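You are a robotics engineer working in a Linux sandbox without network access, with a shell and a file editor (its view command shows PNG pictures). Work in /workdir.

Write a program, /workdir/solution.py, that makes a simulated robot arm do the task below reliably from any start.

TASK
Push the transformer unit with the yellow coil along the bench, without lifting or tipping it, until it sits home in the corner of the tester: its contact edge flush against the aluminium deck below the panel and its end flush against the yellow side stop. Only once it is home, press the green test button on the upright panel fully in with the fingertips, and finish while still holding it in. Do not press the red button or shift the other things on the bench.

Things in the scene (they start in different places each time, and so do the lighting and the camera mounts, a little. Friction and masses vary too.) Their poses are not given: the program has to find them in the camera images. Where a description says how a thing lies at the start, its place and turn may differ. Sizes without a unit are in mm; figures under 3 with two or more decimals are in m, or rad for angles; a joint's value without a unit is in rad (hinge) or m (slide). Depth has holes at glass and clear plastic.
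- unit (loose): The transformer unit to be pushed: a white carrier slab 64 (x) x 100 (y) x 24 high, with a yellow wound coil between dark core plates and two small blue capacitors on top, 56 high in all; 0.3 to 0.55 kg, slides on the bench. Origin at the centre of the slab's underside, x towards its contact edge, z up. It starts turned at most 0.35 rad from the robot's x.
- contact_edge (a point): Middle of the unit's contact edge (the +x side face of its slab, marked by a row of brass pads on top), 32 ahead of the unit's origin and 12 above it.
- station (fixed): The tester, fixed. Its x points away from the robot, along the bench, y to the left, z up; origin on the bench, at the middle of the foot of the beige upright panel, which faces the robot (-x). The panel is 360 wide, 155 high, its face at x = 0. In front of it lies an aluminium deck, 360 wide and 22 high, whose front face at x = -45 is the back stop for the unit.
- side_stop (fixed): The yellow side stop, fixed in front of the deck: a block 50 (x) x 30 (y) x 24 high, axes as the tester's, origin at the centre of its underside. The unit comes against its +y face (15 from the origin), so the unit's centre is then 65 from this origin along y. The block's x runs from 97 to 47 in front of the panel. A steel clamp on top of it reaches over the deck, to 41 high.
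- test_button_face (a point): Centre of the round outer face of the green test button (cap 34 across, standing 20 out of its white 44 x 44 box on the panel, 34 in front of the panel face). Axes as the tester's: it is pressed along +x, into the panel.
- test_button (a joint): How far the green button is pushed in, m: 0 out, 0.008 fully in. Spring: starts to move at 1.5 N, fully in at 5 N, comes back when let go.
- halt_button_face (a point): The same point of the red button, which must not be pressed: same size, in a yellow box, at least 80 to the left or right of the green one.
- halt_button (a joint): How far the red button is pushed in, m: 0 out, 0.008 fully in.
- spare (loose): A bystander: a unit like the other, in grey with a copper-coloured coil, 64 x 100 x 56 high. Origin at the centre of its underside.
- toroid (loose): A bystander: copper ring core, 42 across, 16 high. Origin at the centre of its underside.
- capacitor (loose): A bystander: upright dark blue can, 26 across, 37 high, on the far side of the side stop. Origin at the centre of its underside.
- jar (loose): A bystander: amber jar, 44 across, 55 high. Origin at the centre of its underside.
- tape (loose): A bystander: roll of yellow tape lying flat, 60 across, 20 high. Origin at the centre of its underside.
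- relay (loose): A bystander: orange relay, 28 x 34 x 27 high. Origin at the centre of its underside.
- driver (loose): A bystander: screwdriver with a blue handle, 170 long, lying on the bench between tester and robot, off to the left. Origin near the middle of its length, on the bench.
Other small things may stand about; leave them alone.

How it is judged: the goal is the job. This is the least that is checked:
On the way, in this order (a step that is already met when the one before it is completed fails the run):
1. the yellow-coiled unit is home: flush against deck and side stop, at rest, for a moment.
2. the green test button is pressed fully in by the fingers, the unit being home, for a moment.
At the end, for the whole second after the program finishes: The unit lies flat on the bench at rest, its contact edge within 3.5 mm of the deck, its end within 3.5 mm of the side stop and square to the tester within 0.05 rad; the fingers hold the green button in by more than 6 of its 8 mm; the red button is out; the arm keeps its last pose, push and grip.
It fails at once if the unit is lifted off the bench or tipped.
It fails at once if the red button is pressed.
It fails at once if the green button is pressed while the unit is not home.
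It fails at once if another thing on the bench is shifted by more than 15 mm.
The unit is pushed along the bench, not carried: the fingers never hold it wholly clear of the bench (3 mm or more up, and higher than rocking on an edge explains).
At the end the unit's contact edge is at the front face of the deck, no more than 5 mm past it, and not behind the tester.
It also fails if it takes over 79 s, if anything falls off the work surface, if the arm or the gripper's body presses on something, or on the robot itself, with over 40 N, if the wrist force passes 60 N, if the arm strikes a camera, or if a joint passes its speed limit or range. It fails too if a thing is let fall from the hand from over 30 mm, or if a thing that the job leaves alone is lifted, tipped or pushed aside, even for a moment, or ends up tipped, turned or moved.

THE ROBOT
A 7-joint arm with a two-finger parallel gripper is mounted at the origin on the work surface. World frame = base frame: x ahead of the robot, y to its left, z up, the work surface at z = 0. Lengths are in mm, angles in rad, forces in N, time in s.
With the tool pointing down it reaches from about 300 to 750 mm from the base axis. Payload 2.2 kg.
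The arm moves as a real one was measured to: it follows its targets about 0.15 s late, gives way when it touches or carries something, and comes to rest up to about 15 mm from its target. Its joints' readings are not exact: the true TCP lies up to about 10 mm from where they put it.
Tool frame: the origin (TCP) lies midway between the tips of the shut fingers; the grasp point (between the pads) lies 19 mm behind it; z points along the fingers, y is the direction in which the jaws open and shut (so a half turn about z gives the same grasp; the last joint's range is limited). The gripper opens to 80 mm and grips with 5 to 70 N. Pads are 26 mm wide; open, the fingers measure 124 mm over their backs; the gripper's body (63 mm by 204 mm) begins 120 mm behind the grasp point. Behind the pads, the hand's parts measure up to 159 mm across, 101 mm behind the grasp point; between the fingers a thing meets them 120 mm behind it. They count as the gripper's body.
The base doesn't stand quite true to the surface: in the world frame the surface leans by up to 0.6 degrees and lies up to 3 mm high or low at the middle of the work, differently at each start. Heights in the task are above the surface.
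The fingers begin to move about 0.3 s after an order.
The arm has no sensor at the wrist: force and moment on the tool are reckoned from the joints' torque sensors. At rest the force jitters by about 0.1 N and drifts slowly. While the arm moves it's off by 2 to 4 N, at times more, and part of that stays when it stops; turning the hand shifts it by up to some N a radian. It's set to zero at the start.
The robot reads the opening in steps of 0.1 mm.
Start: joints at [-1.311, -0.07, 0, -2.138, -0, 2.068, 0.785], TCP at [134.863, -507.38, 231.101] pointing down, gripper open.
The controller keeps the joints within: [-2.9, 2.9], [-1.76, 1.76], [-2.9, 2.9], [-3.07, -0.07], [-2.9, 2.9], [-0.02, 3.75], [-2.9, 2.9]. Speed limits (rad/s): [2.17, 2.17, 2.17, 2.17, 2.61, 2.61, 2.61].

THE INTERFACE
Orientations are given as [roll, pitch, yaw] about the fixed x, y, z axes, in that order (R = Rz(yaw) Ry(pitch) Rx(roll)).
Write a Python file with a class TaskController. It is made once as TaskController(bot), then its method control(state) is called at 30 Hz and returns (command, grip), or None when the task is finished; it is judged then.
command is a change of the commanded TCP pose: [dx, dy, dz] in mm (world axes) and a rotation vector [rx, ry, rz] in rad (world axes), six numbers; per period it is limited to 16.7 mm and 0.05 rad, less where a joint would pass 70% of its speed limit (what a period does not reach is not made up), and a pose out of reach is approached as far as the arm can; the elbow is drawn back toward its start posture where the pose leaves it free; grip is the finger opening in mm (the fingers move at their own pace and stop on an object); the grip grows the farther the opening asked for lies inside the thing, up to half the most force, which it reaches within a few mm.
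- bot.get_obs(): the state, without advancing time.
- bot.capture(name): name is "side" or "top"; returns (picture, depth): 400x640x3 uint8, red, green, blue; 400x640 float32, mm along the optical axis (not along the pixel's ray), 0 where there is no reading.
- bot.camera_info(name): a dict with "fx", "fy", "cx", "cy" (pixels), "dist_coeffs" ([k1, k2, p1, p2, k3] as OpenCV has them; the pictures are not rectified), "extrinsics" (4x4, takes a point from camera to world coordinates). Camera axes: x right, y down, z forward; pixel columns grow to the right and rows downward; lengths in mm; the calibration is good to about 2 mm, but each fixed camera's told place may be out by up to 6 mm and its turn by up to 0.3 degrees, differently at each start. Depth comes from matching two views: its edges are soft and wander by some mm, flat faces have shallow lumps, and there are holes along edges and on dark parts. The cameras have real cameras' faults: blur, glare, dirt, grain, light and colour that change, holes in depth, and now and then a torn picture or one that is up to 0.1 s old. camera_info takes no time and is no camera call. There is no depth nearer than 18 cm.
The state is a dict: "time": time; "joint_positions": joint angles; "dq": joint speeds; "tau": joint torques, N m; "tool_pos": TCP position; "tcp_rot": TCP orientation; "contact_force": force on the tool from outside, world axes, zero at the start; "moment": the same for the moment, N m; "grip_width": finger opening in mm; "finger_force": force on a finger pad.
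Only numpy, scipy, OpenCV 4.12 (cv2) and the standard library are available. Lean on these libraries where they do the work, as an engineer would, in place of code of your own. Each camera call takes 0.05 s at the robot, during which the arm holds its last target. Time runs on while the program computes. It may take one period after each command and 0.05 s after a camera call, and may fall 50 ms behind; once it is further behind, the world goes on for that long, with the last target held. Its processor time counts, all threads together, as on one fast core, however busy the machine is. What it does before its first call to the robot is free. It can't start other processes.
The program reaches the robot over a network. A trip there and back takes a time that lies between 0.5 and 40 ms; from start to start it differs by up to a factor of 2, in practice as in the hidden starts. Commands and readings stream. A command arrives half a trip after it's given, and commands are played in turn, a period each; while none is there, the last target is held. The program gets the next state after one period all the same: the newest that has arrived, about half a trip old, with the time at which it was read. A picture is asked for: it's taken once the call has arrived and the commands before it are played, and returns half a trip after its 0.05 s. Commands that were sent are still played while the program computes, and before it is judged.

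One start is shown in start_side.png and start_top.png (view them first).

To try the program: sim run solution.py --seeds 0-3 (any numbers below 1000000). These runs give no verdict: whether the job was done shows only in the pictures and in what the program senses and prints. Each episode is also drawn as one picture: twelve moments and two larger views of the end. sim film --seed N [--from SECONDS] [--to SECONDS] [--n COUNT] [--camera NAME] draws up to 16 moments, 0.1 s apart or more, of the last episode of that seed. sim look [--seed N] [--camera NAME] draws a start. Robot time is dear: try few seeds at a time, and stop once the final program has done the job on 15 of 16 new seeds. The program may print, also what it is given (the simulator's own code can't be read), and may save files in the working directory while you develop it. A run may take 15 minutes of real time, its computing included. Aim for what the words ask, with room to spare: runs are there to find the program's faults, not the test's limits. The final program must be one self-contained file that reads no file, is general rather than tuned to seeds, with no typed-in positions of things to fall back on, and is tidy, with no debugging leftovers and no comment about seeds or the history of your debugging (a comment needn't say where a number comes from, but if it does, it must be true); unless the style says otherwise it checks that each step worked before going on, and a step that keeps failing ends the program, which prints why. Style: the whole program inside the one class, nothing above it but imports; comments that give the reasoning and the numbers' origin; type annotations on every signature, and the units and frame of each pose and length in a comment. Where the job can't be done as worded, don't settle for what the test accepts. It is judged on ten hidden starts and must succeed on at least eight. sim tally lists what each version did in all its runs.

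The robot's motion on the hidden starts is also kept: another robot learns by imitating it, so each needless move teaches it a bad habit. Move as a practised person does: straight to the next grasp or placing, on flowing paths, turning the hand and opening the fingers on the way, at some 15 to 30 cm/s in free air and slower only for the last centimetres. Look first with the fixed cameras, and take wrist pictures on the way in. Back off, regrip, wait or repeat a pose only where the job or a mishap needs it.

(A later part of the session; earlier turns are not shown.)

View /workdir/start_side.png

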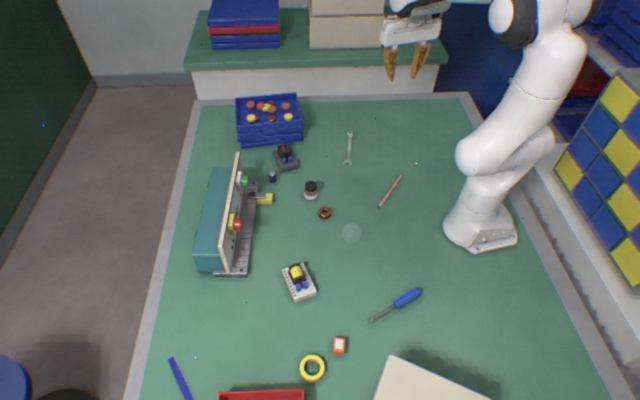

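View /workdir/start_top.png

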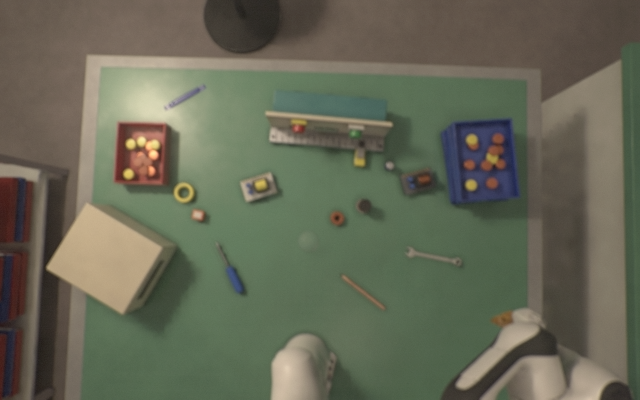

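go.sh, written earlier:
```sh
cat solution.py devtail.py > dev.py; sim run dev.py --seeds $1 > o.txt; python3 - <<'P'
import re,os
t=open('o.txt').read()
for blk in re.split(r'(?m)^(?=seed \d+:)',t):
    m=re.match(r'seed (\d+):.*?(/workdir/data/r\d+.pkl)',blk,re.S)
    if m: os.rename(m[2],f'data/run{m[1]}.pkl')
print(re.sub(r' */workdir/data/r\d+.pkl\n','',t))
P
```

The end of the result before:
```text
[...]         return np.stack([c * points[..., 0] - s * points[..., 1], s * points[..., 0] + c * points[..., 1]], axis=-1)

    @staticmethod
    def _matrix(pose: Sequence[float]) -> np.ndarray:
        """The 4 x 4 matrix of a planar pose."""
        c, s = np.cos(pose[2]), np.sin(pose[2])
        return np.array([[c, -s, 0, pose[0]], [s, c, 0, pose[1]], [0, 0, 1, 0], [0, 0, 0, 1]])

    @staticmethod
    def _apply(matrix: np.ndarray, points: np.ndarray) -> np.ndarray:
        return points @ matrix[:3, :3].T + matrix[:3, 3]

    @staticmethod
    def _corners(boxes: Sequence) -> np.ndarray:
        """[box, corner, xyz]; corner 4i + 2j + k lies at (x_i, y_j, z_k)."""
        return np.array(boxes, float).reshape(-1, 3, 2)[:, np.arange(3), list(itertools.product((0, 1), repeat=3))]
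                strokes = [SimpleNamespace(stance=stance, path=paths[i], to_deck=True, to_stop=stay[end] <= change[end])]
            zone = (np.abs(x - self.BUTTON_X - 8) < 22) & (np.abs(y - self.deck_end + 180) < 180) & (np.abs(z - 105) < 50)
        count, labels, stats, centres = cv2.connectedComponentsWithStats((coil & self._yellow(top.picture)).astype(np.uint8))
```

```bash
cd /workdir && cat -n solution.py | sed -n 1,520p
```

```bash
cd /workdir && cat -n solution.py | sed -n 521,1100p
```

```bash
cd /workdir && cat go.sh devtail.py ed.py lg.py; sim tally
```

```text
     1	import itertools
     2	from collections import deque
     3	from types import SimpleNamespace
     4	from typing import Any, Callable, Generator, Optional, Sequence
     5	
     6	import cv2
     7	import numpy as np
     8	from scipy.ndimage import uniform_filter1d
     9	from scipy.spatial import ConvexHull
    10	from scipy.spatial.transform import Rotation
    11	
    12	
    13	class TaskController:
    14	    """Pushes the transformer unit into the tester's corner, then holds the green button in.
    15	
    16	    The unit is never gripped. The open fingertips straddle one corner of its slab, one on each
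    17	    face; two such contacts with friction make it follow the hand over a wide range of directions
    18	    and turns ("stable pushing", Lynch and Mason). Strokes are planned inside that range and round
    19	    the bystanders. The last centimetre into the corner, and the button, are done by force.
    20	
    21	    Units: mm, rad, N, s. Frames:
    22	      world: the robot's base frame.
    23	      home:  the tester's axes, origin on the bench under the centre of the unit when it is home.
    24	             Everything is in this frame unless a comment says otherwise.
    25	      unit:  origin under the slab's centre, x towards the contact edge.
    26	    A planar pose is (x, y, yaw). A hand pose is (x, y, z, yaw, tilt_x, tilt_y): the TCP, the
    27	    heading of the tool's x axis, and a rotation vector that tilts the tool from straight down.
    28	    A box is (x0, x1, y0, y1, z0, z1).
    29	    """
    30	
    31	    class Failure(Exception):
    32	        """The job cannot go on; the message says why."""
    33	
    34	    class Mishap(Exception):
    35	        """A stroke went wrong; looking again and replanning may mend it."""
    36	
    37	    # ---- Shapes, mm. Outer sizes are the task's; the rest were fitted to camera pictures. ----
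    38	    HALF = np.array([32.0, 50.0])  # half the slab, unit frame; also where deck and stop are, home frame
    39	    # Unit frame: slab, brass pads, core, coil, two capacitors. Boxes are listed in drawing order.
    40	    UNIT = [(-32, 32, -50, 50, 0, 24), (23, 29, -42, 42, 24, 24.2), (-19, 19, -37, 19, 24, 47),
    41	            (-13, 13, -25, 3, 47, 56), (-18, -3, 18, 32, 24, 42), (3, 18, 18, 32, 24, 42)]
    42	    # Tester's frame: deck, housing, panel.
    43	    TESTER = [(-45, 50, -180, 180, 0, 22), (12, 93, -169, 169, 22, 100), (0, 12, -180, 180, 22, 155)]
    44	    # Side stop's frame: the deck behind it, block, clamp, clamp screw.
    45	    STOP = [(27, 72, -60, 60, 0, 22), (-25, 25, -15, 15, 0, 24), (-2, 55, -13, 13, 24, 32),
    46	            (29, 45, -8, 8, 32, 41)]
    47	    PANEL_X = 77.0  # home frame: 32 to the deck's face and 45 of deck
    48	    BUTTON_X = PANEL_X - 34.0  # home frame: the buttons' faces when out
    49	
    50	    # ---- Planning ----
    51	    CELL = 2.0  # mm, cell of the obstacle maps
    52	    MAP_ORIGIN = np.array([-400.0, -250.0])  # mm, home frame
    53	    MAP_SHAPE = (340, 440)
    54	    LAYERS = (4.0, 35.0, 80.0, 140.0)  # mm: one obstacle map for what stands above each height
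    55	    FINGER_FRICTION = 0.6  # assumed; a cautious value for rubber on plastic
    56	    SUPPORT_RADIUS = 55.0  # mm, friction moment / friction force; 59 if only the slab's corners bear
    57	    TIP_HEIGHT = 7.5  # mm, lowest point of the fingers over the bench; the slab is 24 high
    58	    STANDOFF = 14.0  # mm from each face when the fingers come down: arm and camera errors
    59	    SHORT = 10.0  # mm before deck or stop where force takes over from position, for the same reason
    60	    GRAZE = -3.0  # mm of clearance that still count as passing: the maps draw things that much too large
    61	    SWING = 0.15  # rad, more than the unit turns askew between the fingers
    62	    REGRIP_COST = 220.0  # a change of stance is worth this many mm of pushing
    63	
    64	    # ---- Motion ----
    65	    PERIOD = 1 / 30  # s
    66	    LAG = 0.19  # s from giving a target to reading the arm there, measured
    67	    STIFFNESS = 0.6  # N/mm, measured by pressing on the deck
    68	    GAIN = 2.5  # 1/s, integral action against the 5 mm or so that joint friction leaves; the arm rings at 1.6 Hz
    69	    FREE_SPEED, TOUCH_SPEED, PUSH_SPEED = 290.0, 40.0, 110.0  # mm/s
    70	    ACCELERATION = 550.0  # mm/s^2
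    71	    TURN_RADIUS = 290.0  # mm/rad: weighs turning against travel, so 1 rad/s at most
    72	    USUAL_OFFSET = np.array([8.0, -3.0, 3.0])  # mm, mean error of the TCP's reading, measured by touch
    73	    FORWARD = np.array([1.0, -1.0, -1.0])  # the senses of x, y, z that lead into deck, stop and bench
    74	
    75	    def __init__(self, bot: Any) -> None:
    76	        self.bot = bot
    77	        self.state: dict = {}
    78	        self.grip = 80.0  # mm
    79	        self.stances = [self._corner_stance(sx, sy, la, lb) for sx in (-1, 1) for sy in (-1, 1)
    80	                        for la, lb in ((58, 46), (68, 36), (54, 30), (44, 38), (70, 22), (26, 22))]
    81	        self.end_stance = self._end_stance()
    82	        self.views = [self._make_view(name) for name in ("top", "side")]
    83	        self.job = self._job()
    84	
    85	    def control(self, state: dict) -> Optional[tuple[np.ndarray, float]]:
    86	        self.state = state
    87	        try:
    88	            command = next(self.job, None)
    89	        except self.Failure as why:
    90	            print(f"Stopped at {state['time']:.1f} s: {why}")
    91	            return None
    92	        return None if command is None else (command, self.grip)
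    93	
    94	    # ------------------------------------------------------------------ the job
    95	
    96	    def _job(self) -> Generator[np.ndarray, None, None]:
    97	        unit = self._survey()
    98	        self._start_servo()
    99	        for _ in range(6):
   100	            if self.state["time"] > 55:  # a further try and the button would not fit into 79 s
   101	                break
   102	            try:
   103	                strokes = self._plan(unit)
   104	                if not (strokes[0].to_deck or strokes[0].to_stop):
   105	                    unit = yield from self._reposition(strokes[0])
   106	                    continue
   107	                for stroke in strokes:
   108	                    yield from self._push(stroke)
   109	                yield from self._go_to_button()
   110	                unit = self._see_unit(np.zeros(3))
   111	                if not self._is_home(unit):
   112	                    unit = self._see_unit(np.zeros(3))  # a single picture may be torn
   113	                if unit is None:
   114	                    yield from self._stand_clear()
   115	                    unit = self._find_unit()
   116	                    if self._is_home(unit):
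   117	                        yield from self._go_to_button()
   118	                if self._is_home(unit):
   119	                    yield from self._press_button()
   120	                    print(f"Done at {self.state['time']:.1f} s: unit home (off by {unit[0]:.1f} mm, {unit[1]:.1f} mm, "
   121	                          f"{unit[2]:.3f} rad), green button held in with {self.force[0]:.0f} N.")
   122	                    return
   123	                print(f"The unit is not home but at {unit.round(2)}; pushing again.")
   124	            except self.Mishap as why:
   125	                print(f"Mishap at {self.state['time']:.1f} s: {why}; looking again.")
   126	                yield from self._stand_clear()
   127	                unit = self._find_unit()
   128	        raise self.Failure("the unit would not go home, so the button was left alone")
   129	
   130	    def _is_home(self, unit: Optional[np.ndarray]) -> bool:
   131	        """The task's 3.5 mm and 0.05 rad, less a little for the error of the measurement."""
   132	        return unit is not None and unit[0] > -2.8 and unit[1] < 2.8 and abs(unit[2]) < 0.045 \
   133	            and np.abs(unit[:2]).max() < 6
   134	
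   135	    def _reposition(self, stroke: SimpleNamespace) -> Generator[np.ndarray, None, np.ndarray]:
   136	        """A stroke that ends on the open bench; returns the planar pose that the unit reached."""
   137	        yield from self._push(stroke)
   138	        planned, stance = stroke.path[-1], stroke.stance
   139	        unit = self._see_unit(planned)
   140	        if unit is None:
   141	            unit = self._locate_unit()
   142	        if unit is None:
   143	            return planned  # hidden by the arm; the next landing feels for it
   144	        # Each fingertip ended on its face of the slab, which tells where the hand truly is.
   145	        tips = self._turn(planned[:2] + self._turn(stance.contacts, planned[2]) - unit[:2], -unit[2])
   146	        gaps = self._turn(np.diag(tips) - stance.back * self.HALF, unit[2])
   147	        if np.abs(gaps).max() < 15:  # otherwise the unit has slipped away from the fingers
   148	            self._rebase(gaps)
   149	        return unit
   150	
   151	    def _push(self, stroke: SimpleNamespace) -> Generator[np.ndarray, None, None]:
   152	        """Fly to the unit, come down beside it, push it along the stroke, and let go."""
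   153	        stance = stroke.stance
   154	        path = self._hand_at(stance, stroke.path)
   155	        path[:, 3] += self._half_turns(path)
   156	        landing = path[0].copy()
   157	        landing[:2] += self._turn(stance.back * self.STANDOFF, stroke.path[0, 2])
   158	        approach = self._flight(landing, stance is self.end_stance, path[0])
   159	        # Slow down in proportion to the way left: the arm overshoots if it has to brake hard.
   160	        left = np.linalg.norm(approach[:, :3] - path[0, :3], axis=1)
   161	        speed = np.minimum(self.FREE_SPEED, self.TOUCH_SPEED + 2.2 * np.maximum(left - 8, 0))
   162	        self.landed = False
   163	
   164	        def watch() -> None:
   165	            height = self._hand()[2]
   166	            if self.ref[2] > 50:  # 0.3 s later, when they start, the fingers are above the unit
   167	                self.grip = stance.opening
   168	            if 40 < height and not self.landed:
   169	                self.force_zero += 0.25 * self.force  # in free air all that is felt is sensor error
   170	            self.landed = self.landed or np.linalg.norm(self.ref[:2] - landing[:2]) < 2 and height < 40
   171	            if self.force[2] < -4.5:
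   172	                if height > stance.hand[2] + 7:
   173	                    raise self.Mishap("a finger came down on something")
   174	                self.offset[2] = min(self.offset[2] + 0.7, 12.0)  # the bench is higher than thought
   175	            if np.linalg.norm(self.force) > 20:
   176	                raise self.Mishap("the push is blocked")
   177	
   178	        # Along the deck only friction presses the unit sideways: a light force is all that is wanted.
   179	        most = (5.0 if stance is self.end_stance else np.inf, np.inf, np.inf)
   180	        seats = stroke.to_deck or stroke.to_stop
   181	        yield from self._follow(np.vstack([approach, path[1:]]),
   182	                                np.r_[speed, np.full(len(path) - 1, self.PUSH_SPEED)],
   183	                                watch, self.TOUCH_SPEED if seats else 0.0, most)
   184	        if seats:
   185	            yield from self._seat(stroke)
   186	        yield from self._ease_off(self._turn(stance.back, stroke.path[-1, 2]))
   187	
   188	    def _seat(self, stroke: SimpleNamespace) -> Generator[np.ndarray, None, None]:
   189	        """By force: press the unit flat on the deck, slide it to the side stop, or both in turn."""
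   190	        stance, end = stroke.stance, stroke.path[-1]
   191	        seated = stance.hand[:2].copy()  # mm, where the TCP belongs when the unit is home
   192	        if stroke.to_deck:
   193	            # Held between two loaded fingers the unit would jam askew. So the hand swings about the
   194	            # finger on the long side, which frees the other, and gives way along the deck.
   195	            pivot, other = stance.contacts
   196	            before, after = self._hand_at(stance, np.array([end, self._swung(stance, end)]))
   197	            yield from self._bear((42, 0), (12, 2), after - before, settle=0.1)
   198	            seated = np.array([pivot[0] + self._turn(seated - pivot, self.SWING)[0],
   199	                               other[1] + self._turn(seated - other, self.SWING)[1]])
   200	        if stroke.to_stop:
   201	            left = end[1]  # mm to the stop
   202	            if left > 40:
   203	                self._rebase(np.zeros(2))
   204	                slide = np.linspace(self.ref, self.ref + [4, 20 - left, 0, 0, 0, 0], 20)
   205	                yield from self._follow(slide, np.full(20, 80.0), self._check_free, self.TOUCH_SPEED, (5, np.inf, 3.5))
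   206	                left = 20
   207	            yield from self._bear((42 * stroke.to_deck, left + 42), (5, 15))
   208	        # Deck and stop tell where the hand truly is.
   209	        learnt = np.where([stroke.to_deck, stroke.to_stop], self._hand()[:2] - seated, 0.0)
   210	        if np.abs(learnt).max() > 16:  # more than the arm and the cameras can err
   211	            raise self.Mishap("the hand did not stop where the tester should stop it")
   212	        self._rebase(learnt)
   213	
   214	    def _go_to_button(self) -> Generator[np.ndarray, None, None]:
   215	        """Rise from the unit to just before the green button, shutting the fingers on the way."""
   216	        goal = self._button_pose()
   217	        goal[0] -= 42
   218	        rise = self.ref.copy()
   219	        rise[:3] = (rise[0] - 12, rise[1] + 8, max(rise[2], 95))
   220	
   221	        def watch() -> None:
   222	            if self.ref[2] > 45:  # 0.3 s later, when they start, the fingers are above the unit
   223	                self.grip = 0.0
   224	            self._check_free()
   225	
   226	        path = self._rounded([self.ref, rise, goal], [(45, 60)])
   227	        yield from self._follow(path, np.full(len(path), self.FREE_SPEED), watch)
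   228	
   229	    def _button_pose(self) -> np.ndarray:
   230	        """Hand pose at which the tips of the shut fingers just touch the middle of the green cap."""
   231	        # The fingers point down and forwards; more tilt would straighten the wrist into a singularity.
   232	        # The hand stays turned as it was for pushing, which leaves the unit in the cameras' sight.
   233	        tilt = 0.37
   234	        face = np.array([self.BUTTON_X, *self.button])
   235	        heading = -0.4
   236	        along = np.array([np.cos(heading), np.sin(heading)])
   237	        # The tips form a 26 mm edge; it is its upper corner that touches.
   238	        tcp = face - 13 * np.r_[np.cos(tilt) * along, np.sin(tilt)]
   239	        pose = np.r_[tcp, heading, tilt * along[1], -tilt * along[0]]
< truncated lines 240-315 >
...quence[float] = (np.inf,) * 3) -> np.ndarray:
   316	        """One period's command towards hand pose `ref`.
   317	
   318	        The hand seeks `reach` mm beyond ref, and bears with `most` N at most, both counted per
   319	        axis in the FORWARD sense.
   320	        """
   321	        now = self.state["time"]
   322	        axes = Rotation.from_matrix(self.home_from_world[:3, :3])
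   323	        self.force += 0.5 * (-axes.apply(self.state["contact_force"]) - self.force_zero - self.force)
   324	        self.ref = ref
   325	        self.history.append((now, ref))
   326	        times, refs = (np.array(column) for column in zip(*self.history))
   327	        due = np.array([np.interp(now - self.LAG, times, column) for column in refs.T])
   328	        ahead = (due[:3] - self._hand()) * self.FORWARD + reach
   329	        ahead = np.minimum(ahead, (most - self.force * self.FORWARD) / self.STIFFNESS)
   330	        attitude = axes * Rotation.from_euler("xyz", self.state["tcp_rot"])
   331	        error = np.r_[np.clip(ahead, -17, 17) * self.FORWARD, (self._attitude(due) * attitude.inv()).as_rotvec()]
   332	        limit = np.repeat([80.0, 0.12], 3)
   333	        # At speed the error is mostly lag, which passes by itself; integrating it would cause overshoot.
   334	        pace = np.linalg.norm((ref - due) * np.repeat([1.0, self.TURN_RADIUS], 3)) / self.LAG
   335	        gain = self.GAIN / (1 + (pace / 170) ** 4)
   336	        if ref[2] > 18:  # and in height it would end in a knock on the bench
   337	            error[2] /= 1 + (pace / 60) ** 4
   338	        self.slip = np.linalg.norm(error[:2])  # mm that the hand is off its way, sideways
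   339	        self.trim = np.clip(self.trim + gain * self.PERIOD * error, -limit, limit)
   340	        position = self._apply(self.world_from_home, ref[:3] + self.offset + self.trim[:3])
   341	        rotation = axes.inv() * Rotation.from_rotvec(self.trim[3:]) * self._attitude(ref)
   342	        move, turn = position - self.sent[0], (rotation * self.sent[1].inv()).as_rotvec()
   343	        # The robot drops whatever exceeds 16.7 mm or 0.05 rad; stay below that and keep count.
   344	        share = 1 / max(1.0, np.linalg.norm(move) / 16.0, np.linalg.norm(turn) / 0.049)
   345	        self.sent = (self.sent[0] + share * move, Rotation.from_rotvec(share * turn) * self.sent[1])
   346	        return share * np.r_[move, turn]
   347	
   348	    def _rebase(self, learnt: np.ndarray) -> None:
   349	        """Add `learnt` (x, y, mm) to the hand's known error and restart ref at the hand, without a jolt."""
   350	        self.offset[:2] += learnt
   351	        ref = np.r_[self._hand()[:2], self.ref[2:]]
   352	        self.trim[:2] += self.ref[:2] - ref[:2] - learnt
   353	        self.ref = ref
   354	        self.history = deque([(self.state["time"], ref)], maxlen=20)
   355	
   356	    def _follow(self, path: np.ndarray, speed: np.ndarray, watch: Callable[[], None], end_speed: float = 0.0,
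   357	                most: Sequence[float] = (np.inf,) * 3) -> Generator[np.ndarray, None, None]:
   358	        """Run along closely spaced hand poses, as fast as `speed` (mm/s each) and ACCELERATION allow."""
   359	        steps = np.diff(path, axis=0) * np.repeat([1.0, self.TURN_RADIUS], 3)
   360	        lengths = np.maximum(np.linalg.norm(steps, axis=1), 1e-6)
   361	        bends = np.linalg.norm(np.diff(steps / lengths[:, None], axis=0), axis=1)
   362	        radii = (lengths[1:] + lengths[:-1]) / 2 / np.maximum(bends, 1e-6)
   363	        v = np.minimum(speed, np.r_[0, np.maximum(np.sqrt(self.ACCELERATION * radii), 30), end_speed])
   364	        for i in range(len(lengths)):
   365	            v[i + 1] = min(v[i + 1], np.sqrt(v[i] ** 2 + 2 * self.ACCELERATION * lengths[i]))
   366	        for i in reversed(range(len(lengths))):
   367	            v[i] = min(v[i], np.sqrt(v[i + 1] ** 2 + 2 * self.ACCELERATION * lengths[i]))
   368	        times = np.r_[0, np.cumsum(2 * lengths / np.maximum(v[1:] + v[:-1], 1.0))]
   369	        # A running mean over 0.3 s takes out the jerks that would set the arm ringing.
   370	        ticks = np.arange(-3 * self.PERIOD, times[-1] + (1 if end_speed else 5) * self.PERIOD, self.PERIOD)
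   371	        refs = np.column_stack([np.interp(ticks, times, column) for column in path.T])
   372	        refs = uniform_filter1d(refs, 9, axis=0, mode="nearest")
   373	        tick, rate = 0.0, 1.0
   374	        while tick < len(refs) - 1:
   375	            # Just before coming down between things, ease off if the hand has yet to find its line.
   376	            sinking = 22 < self.ref[2] < 70 and refs[int(tick) + 1, 2] < refs[int(tick), 2]
   377	            rate += 0.2 * (np.clip(1.8 - self.slip / 5, 0.25, 1.0) ** sinking - rate)
   378	            tick += rate
   379	            yield self._servo(np.array([np.interp(tick, range(len(refs)), column) for column in refs.T]), most=most)
   380	            watch()
   381	
   382	    def _bear(self, reach: Sequence[float], force: Sequence[float], swing: Any = 0.0,
   383	              settle: float = 0.15) -> Generator[np.ndarray, None, None]:
   384	        """Feel forwards (+x, -y) by up to `reach` mm until the hand has stood for `settle` s bearing `force` N.
   385	
   386	        `swing` is a change of the hand pose to be made over the first 0.4 s.
   387	        """
   388	        trail: deque = deque(maxlen=round(settle / self.PERIOD) + 1)
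   389	        enough = np.where(np.array(reach) > 0, 0.65 * np.array(force), -np.inf)
   390	        for tick in range(150):
   391	            # The limit downwards keeps the fingertips from dragging on the bench.
   392	            yield self._servo(self.ref + swing / 12 * (tick < 12), (*reach, 0), (*force, 3.5))
   393	            if tick > 16 and np.all(self.force[:2] * self.FORWARD[:2] > enough):
   394	                trail.append(self._hand()[:2])
   395	                if len(trail) == trail.maxlen and np.linalg.norm(trail[-1] - trail[0]) < 0.5:
   396	                    return
   397	            else:
   398	                trail.clear()
   399	        raise self.Mishap("no firm stop was felt where one should be")
   400	
   401	    def _ease_off(self, back: np.ndarray) -> Generator[np.ndarray, None, None]:
   402	        """Draw back level until the fingers are off the unit: rising under load could lift its edge."""
   403	        # The arm's spring unwinds by what it bears, and 5 mm more as the joints' friction turns round.
   404	        self.back = back
   405	        unwind = 5 * back - self.force[:2] / self.STIFFNESS
   406	        for _ in range(8):
   407	            self.trim[:2] += unwind / 8
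   408	            yield self._servo(self.ref + np.r_[back / 2, 0, 0, 0, 0])
   409	
   410	    def _flight(self, landing: np.ndarray, low: bool, touch: np.ndarray) -> np.ndarray:
   411	        """Hand poses from here over the bystanders, down to `landing` and on to `touch`."""
   412	        # 95 mm clears the tallest bystander (56); beside the tester the way leads over its panel (155).
   413	        beside = landing[0] > -10 and landing[1] > self.deck_end
   414	        cruise = 200.0 if beside else 80.0 if low else 95.0
   415	        points, blends = [self.ref], []
   416	        above = np.r_[landing[:2], cruise, landing[3:]]
   417	        if self.ref[2] < cruise - 10:
   418	            points.append(np.r_[self.ref[:2] + 8 * self.back, cruise, self.ref[3:]])
   419	            blends.append((35, 60))
   420	        else:
   421	            # A straight line across the bench would pass too near the robot's base: bow it outwards.
   422	            base = self._apply(self.home_from_world, np.zeros(3))[:2]
   423	            middle = (self.ref + above) / 2
   424	            radius = np.linalg.norm(middle[:2] - base)
   425	            middle[:2] = base + (middle[:2] - base) * max(1.0, 410 / radius)
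   426	            points.append(middle)
   427	            blends.append((400, 400))
   428	        return self._rounded([*points, above, landing, touch], [*blends, (130, 35 if low else 55), (8, 8)])
   429	
   430	    @staticmethod
   431	    def _rounded(points: list[np.ndarray], blends: list[tuple[float, float]]) -> np.ndarray:
   432	        """A line through hand poses, its corners rounded from and to the given distances (mm)."""
   433	        u = np.linspace(0, 1, 24, endpoint=False)[:, None]
   434	        pieces, last = [], points[0]
   435	        for i, lengths in enumerate(blends, 1):
   436	            corner = points[i]
   437	            enter, leave = (corner + (other - corner) * min(0.62 if i == 1 and other is points[0] else 0.48,
   438	                                                           length / max(np.linalg.norm((other - corner)[:3]), 1e-6))
   439	                            for other, length in zip((points[i - 1], points[i + 1]), lengths))
   440	            pieces += [last + (enter - last) * u, (1 - u) ** 2 * enter + 2 * u * (1 - u) * corner + u ** 2 * leave]
   441	            last = leave
   442	        return np.vstack([*pieces, np.linspace(last, points[-1], 24)])
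   443	
   444	    def _half_turns(self, path: np.ndarray) -> float:
   445	        """The multiple of pi to add to the path's yaw: least turning that suits the last joint's range."""
   446	        def last_joint(poses: np.ndarray) -> np.ndarray:
   447	            # With the tool down it is the start value plus the arm's bearing less the tool's yaw.
   448	            place = self._apply(self.world_from_home, poses[:, :3])
   449	            return 0.785 + np.arctan2(place[:, 1], place[:, 0]) - poses[:, 3] - self.tester_yaw
   450	
   451	        def cost(turn: float) -> float:
   452	            # 2.45 of the joint's 2.9 rad: the tool's tilt takes up to 0.4 more.
   453	            excess = max(0.0, np.abs(last_joint(path) - turn).max() - 2.45)
   454	            return abs(path[0, 3] + turn - self.ref[3]) + 100 * excess
   455	
   456	        return min(np.pi * np.arange(-2, 3), key=cost)
   457	
   458	    # ------------------------------------------------------------------ stances and planning
   459	
   460	    def _corner_stance(self, sx: int, sy: int, along_side: float, along_end: float) -> SimpleNamespace:
   461	        """Open fingers astride the slab's corner (sx, sy), touching the given distances (mm) from it."""
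   462	        contacts = np.array([[32, 50 - along_side], [32 - along_end, 50]]) * [sx, sy]  # unit frame
   463	        normals = np.array([[-sx, 0], [0, -sy]])
   464	        opening = float(np.hypot(along_side, along_end))
   465	        ahead = -np.array([sx * along_side, sy * along_end]) / opening
   466	        # Leaning back a little makes the very tips touch, and keeps the hand off the buttons.
   467	        tilt = 0.18
   468	        hand = np.r_[contacts.mean(0) - 13 * np.cos(tilt) * ahead, self.TIP_HEIGHT + 13 * np.sin(tilt),
   469	                     np.arctan2(ahead[1], ahead[0]), tilt * ahead[1], -tilt * ahead[0]]
   470	        # The wrenches the two contacts can exert span a cone; the unit follows the hand while its
   471	        # motion (vx, vy, SUPPORT_RADIUS * turn) lies inside it.
   472	        edges = []
   473	        for point, normal in zip(contacts, normals):
   474	            for side in (-1, 1):
   475	                f = normal + side * self.FINGER_FRICTION * normal[::-1]
   476	                edges.append([*f, (point[0] * f[1] - point[1] * f[0]) / self.SUPPORT_RADIUS])
   477	        facets = ConvexHull([[0, 0, 0], *edges]).equations
   478	        return SimpleNamespace(hand=hand, opening=opening, contacts=contacts, back=np.array([sx, sy], float),
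   479	                               cone=-facets[np.abs(facets[:, 3]) < 1e-9, :3], hull=self._hull(hand, opening))
   480	
   481	    def _end_stance(self) -> SimpleNamespace:
   482	        """Shut fingers behind the slab's +y end, within its width, for sliding it along the deck."""
   483	        # Off centre away from the deck, and turned a little, so that the leading end hugs the deck.
   484	        hand = np.array([-11.0, 55.5, self.TIP_HEIGHT + 1, 0.03, -0.2, 0.0])  # unit frame
   485	        return SimpleNamespace(hand=hand, opening=0.0, back=np.array([0.0, 1.0]), hull=self._hull(hand, 0.0))
   486	
   487	    def _hull(self, hand: np.ndarray, opening: float) -> list[np.ndarray]:
   488	        """Outline points (x, y, unit frame) of fingers and hand, one set for each of LAYERS."""
   489	        jaw = opening / 2
   490	        # (distance behind the TCP, half width, places along the jaws' axis): the fingers are wedges.
   491	        sections = [(12, 13, (jaw, jaw + 7)), (50, 13, (jaw, jaw + 17)), (118, 15, (jaw + 20, jaw + 40)),
   492	                    (140, 32, (0, 50, 102))]
   493	        return [(self._attitude(hand).apply([(x, side * y, -up) for x in (-half, 0, half) for side in (-1, 1)
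   494	                                             for y in places]) + hand[:3])[:, :2] for up, half, places in sections]
   495	
   496	    def _hand_at(self, stance: SimpleNamespace, poses: np.ndarray) -> np.ndarray:
   497	        """The hand's poses that go with the unit's planar poses."""
   498	        hand, yaw = stance.hand, poses[:, 2]
   499	        return np.c_[poses[:, :2] + self._turn(hand[:2], yaw), np.full(len(poses), hand[2]), hand[3] + yaw,
   500	                     self._turn(hand[4:], yaw)]
   501	
   502	    def _plan(self, unit: np.ndarray) -> list[SimpleNamespace]:
   503	        """The cheapest strokes that bring the unit home from planar pose `unit`."""
   504	        if self._clearance(self.loose_map, np.vstack([self._outline(), self._outline() / 3]), np.zeros(3)) < self.GRAZE:
   505	            raise self.Failure("a bystander lies in the unit's home place; the job can't be done without shifting it")
   506	        cost, strokes = self._plan_docking(unit)
   507	        direct = np.linalg.norm(unit[:2])
   508	        if cost > direct + max(len(strokes), 1) * self.REGRIP_COST + 60:
   509	            # First push the unit to a place from which the corner can be reached.
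   510	            vias = np.array(list(itertools.product(np.arange(-230, -30, 25), np.arange(40, 420, 25),
   511	                                                   (0, unit[2] / 2, unit[2]))))
   512	            vias = vias[np.linalg.norm(vias[:, :2] - unit[:2], axis=1) > 20]
   513	            paths = self._paths(unit, vias, (0.0, -0.2, 0.2), (1.0,))
   514	            costs = np.array([self._stroke_costs(stance, paths) for stance in self.stances])
   515	            first = costs.min(0) + self.REGRIP_COST
   516	            hope = first + np.linalg.norm(paths[:, -1, :2], axis=1) + 40 * np.abs(paths[:, -1, 2])
   517	            tried = set()
   518	            for i in np.argsort(hope):
   519	                if hope[i] >= cost or len(tried) == 20:
   520	                    break
```

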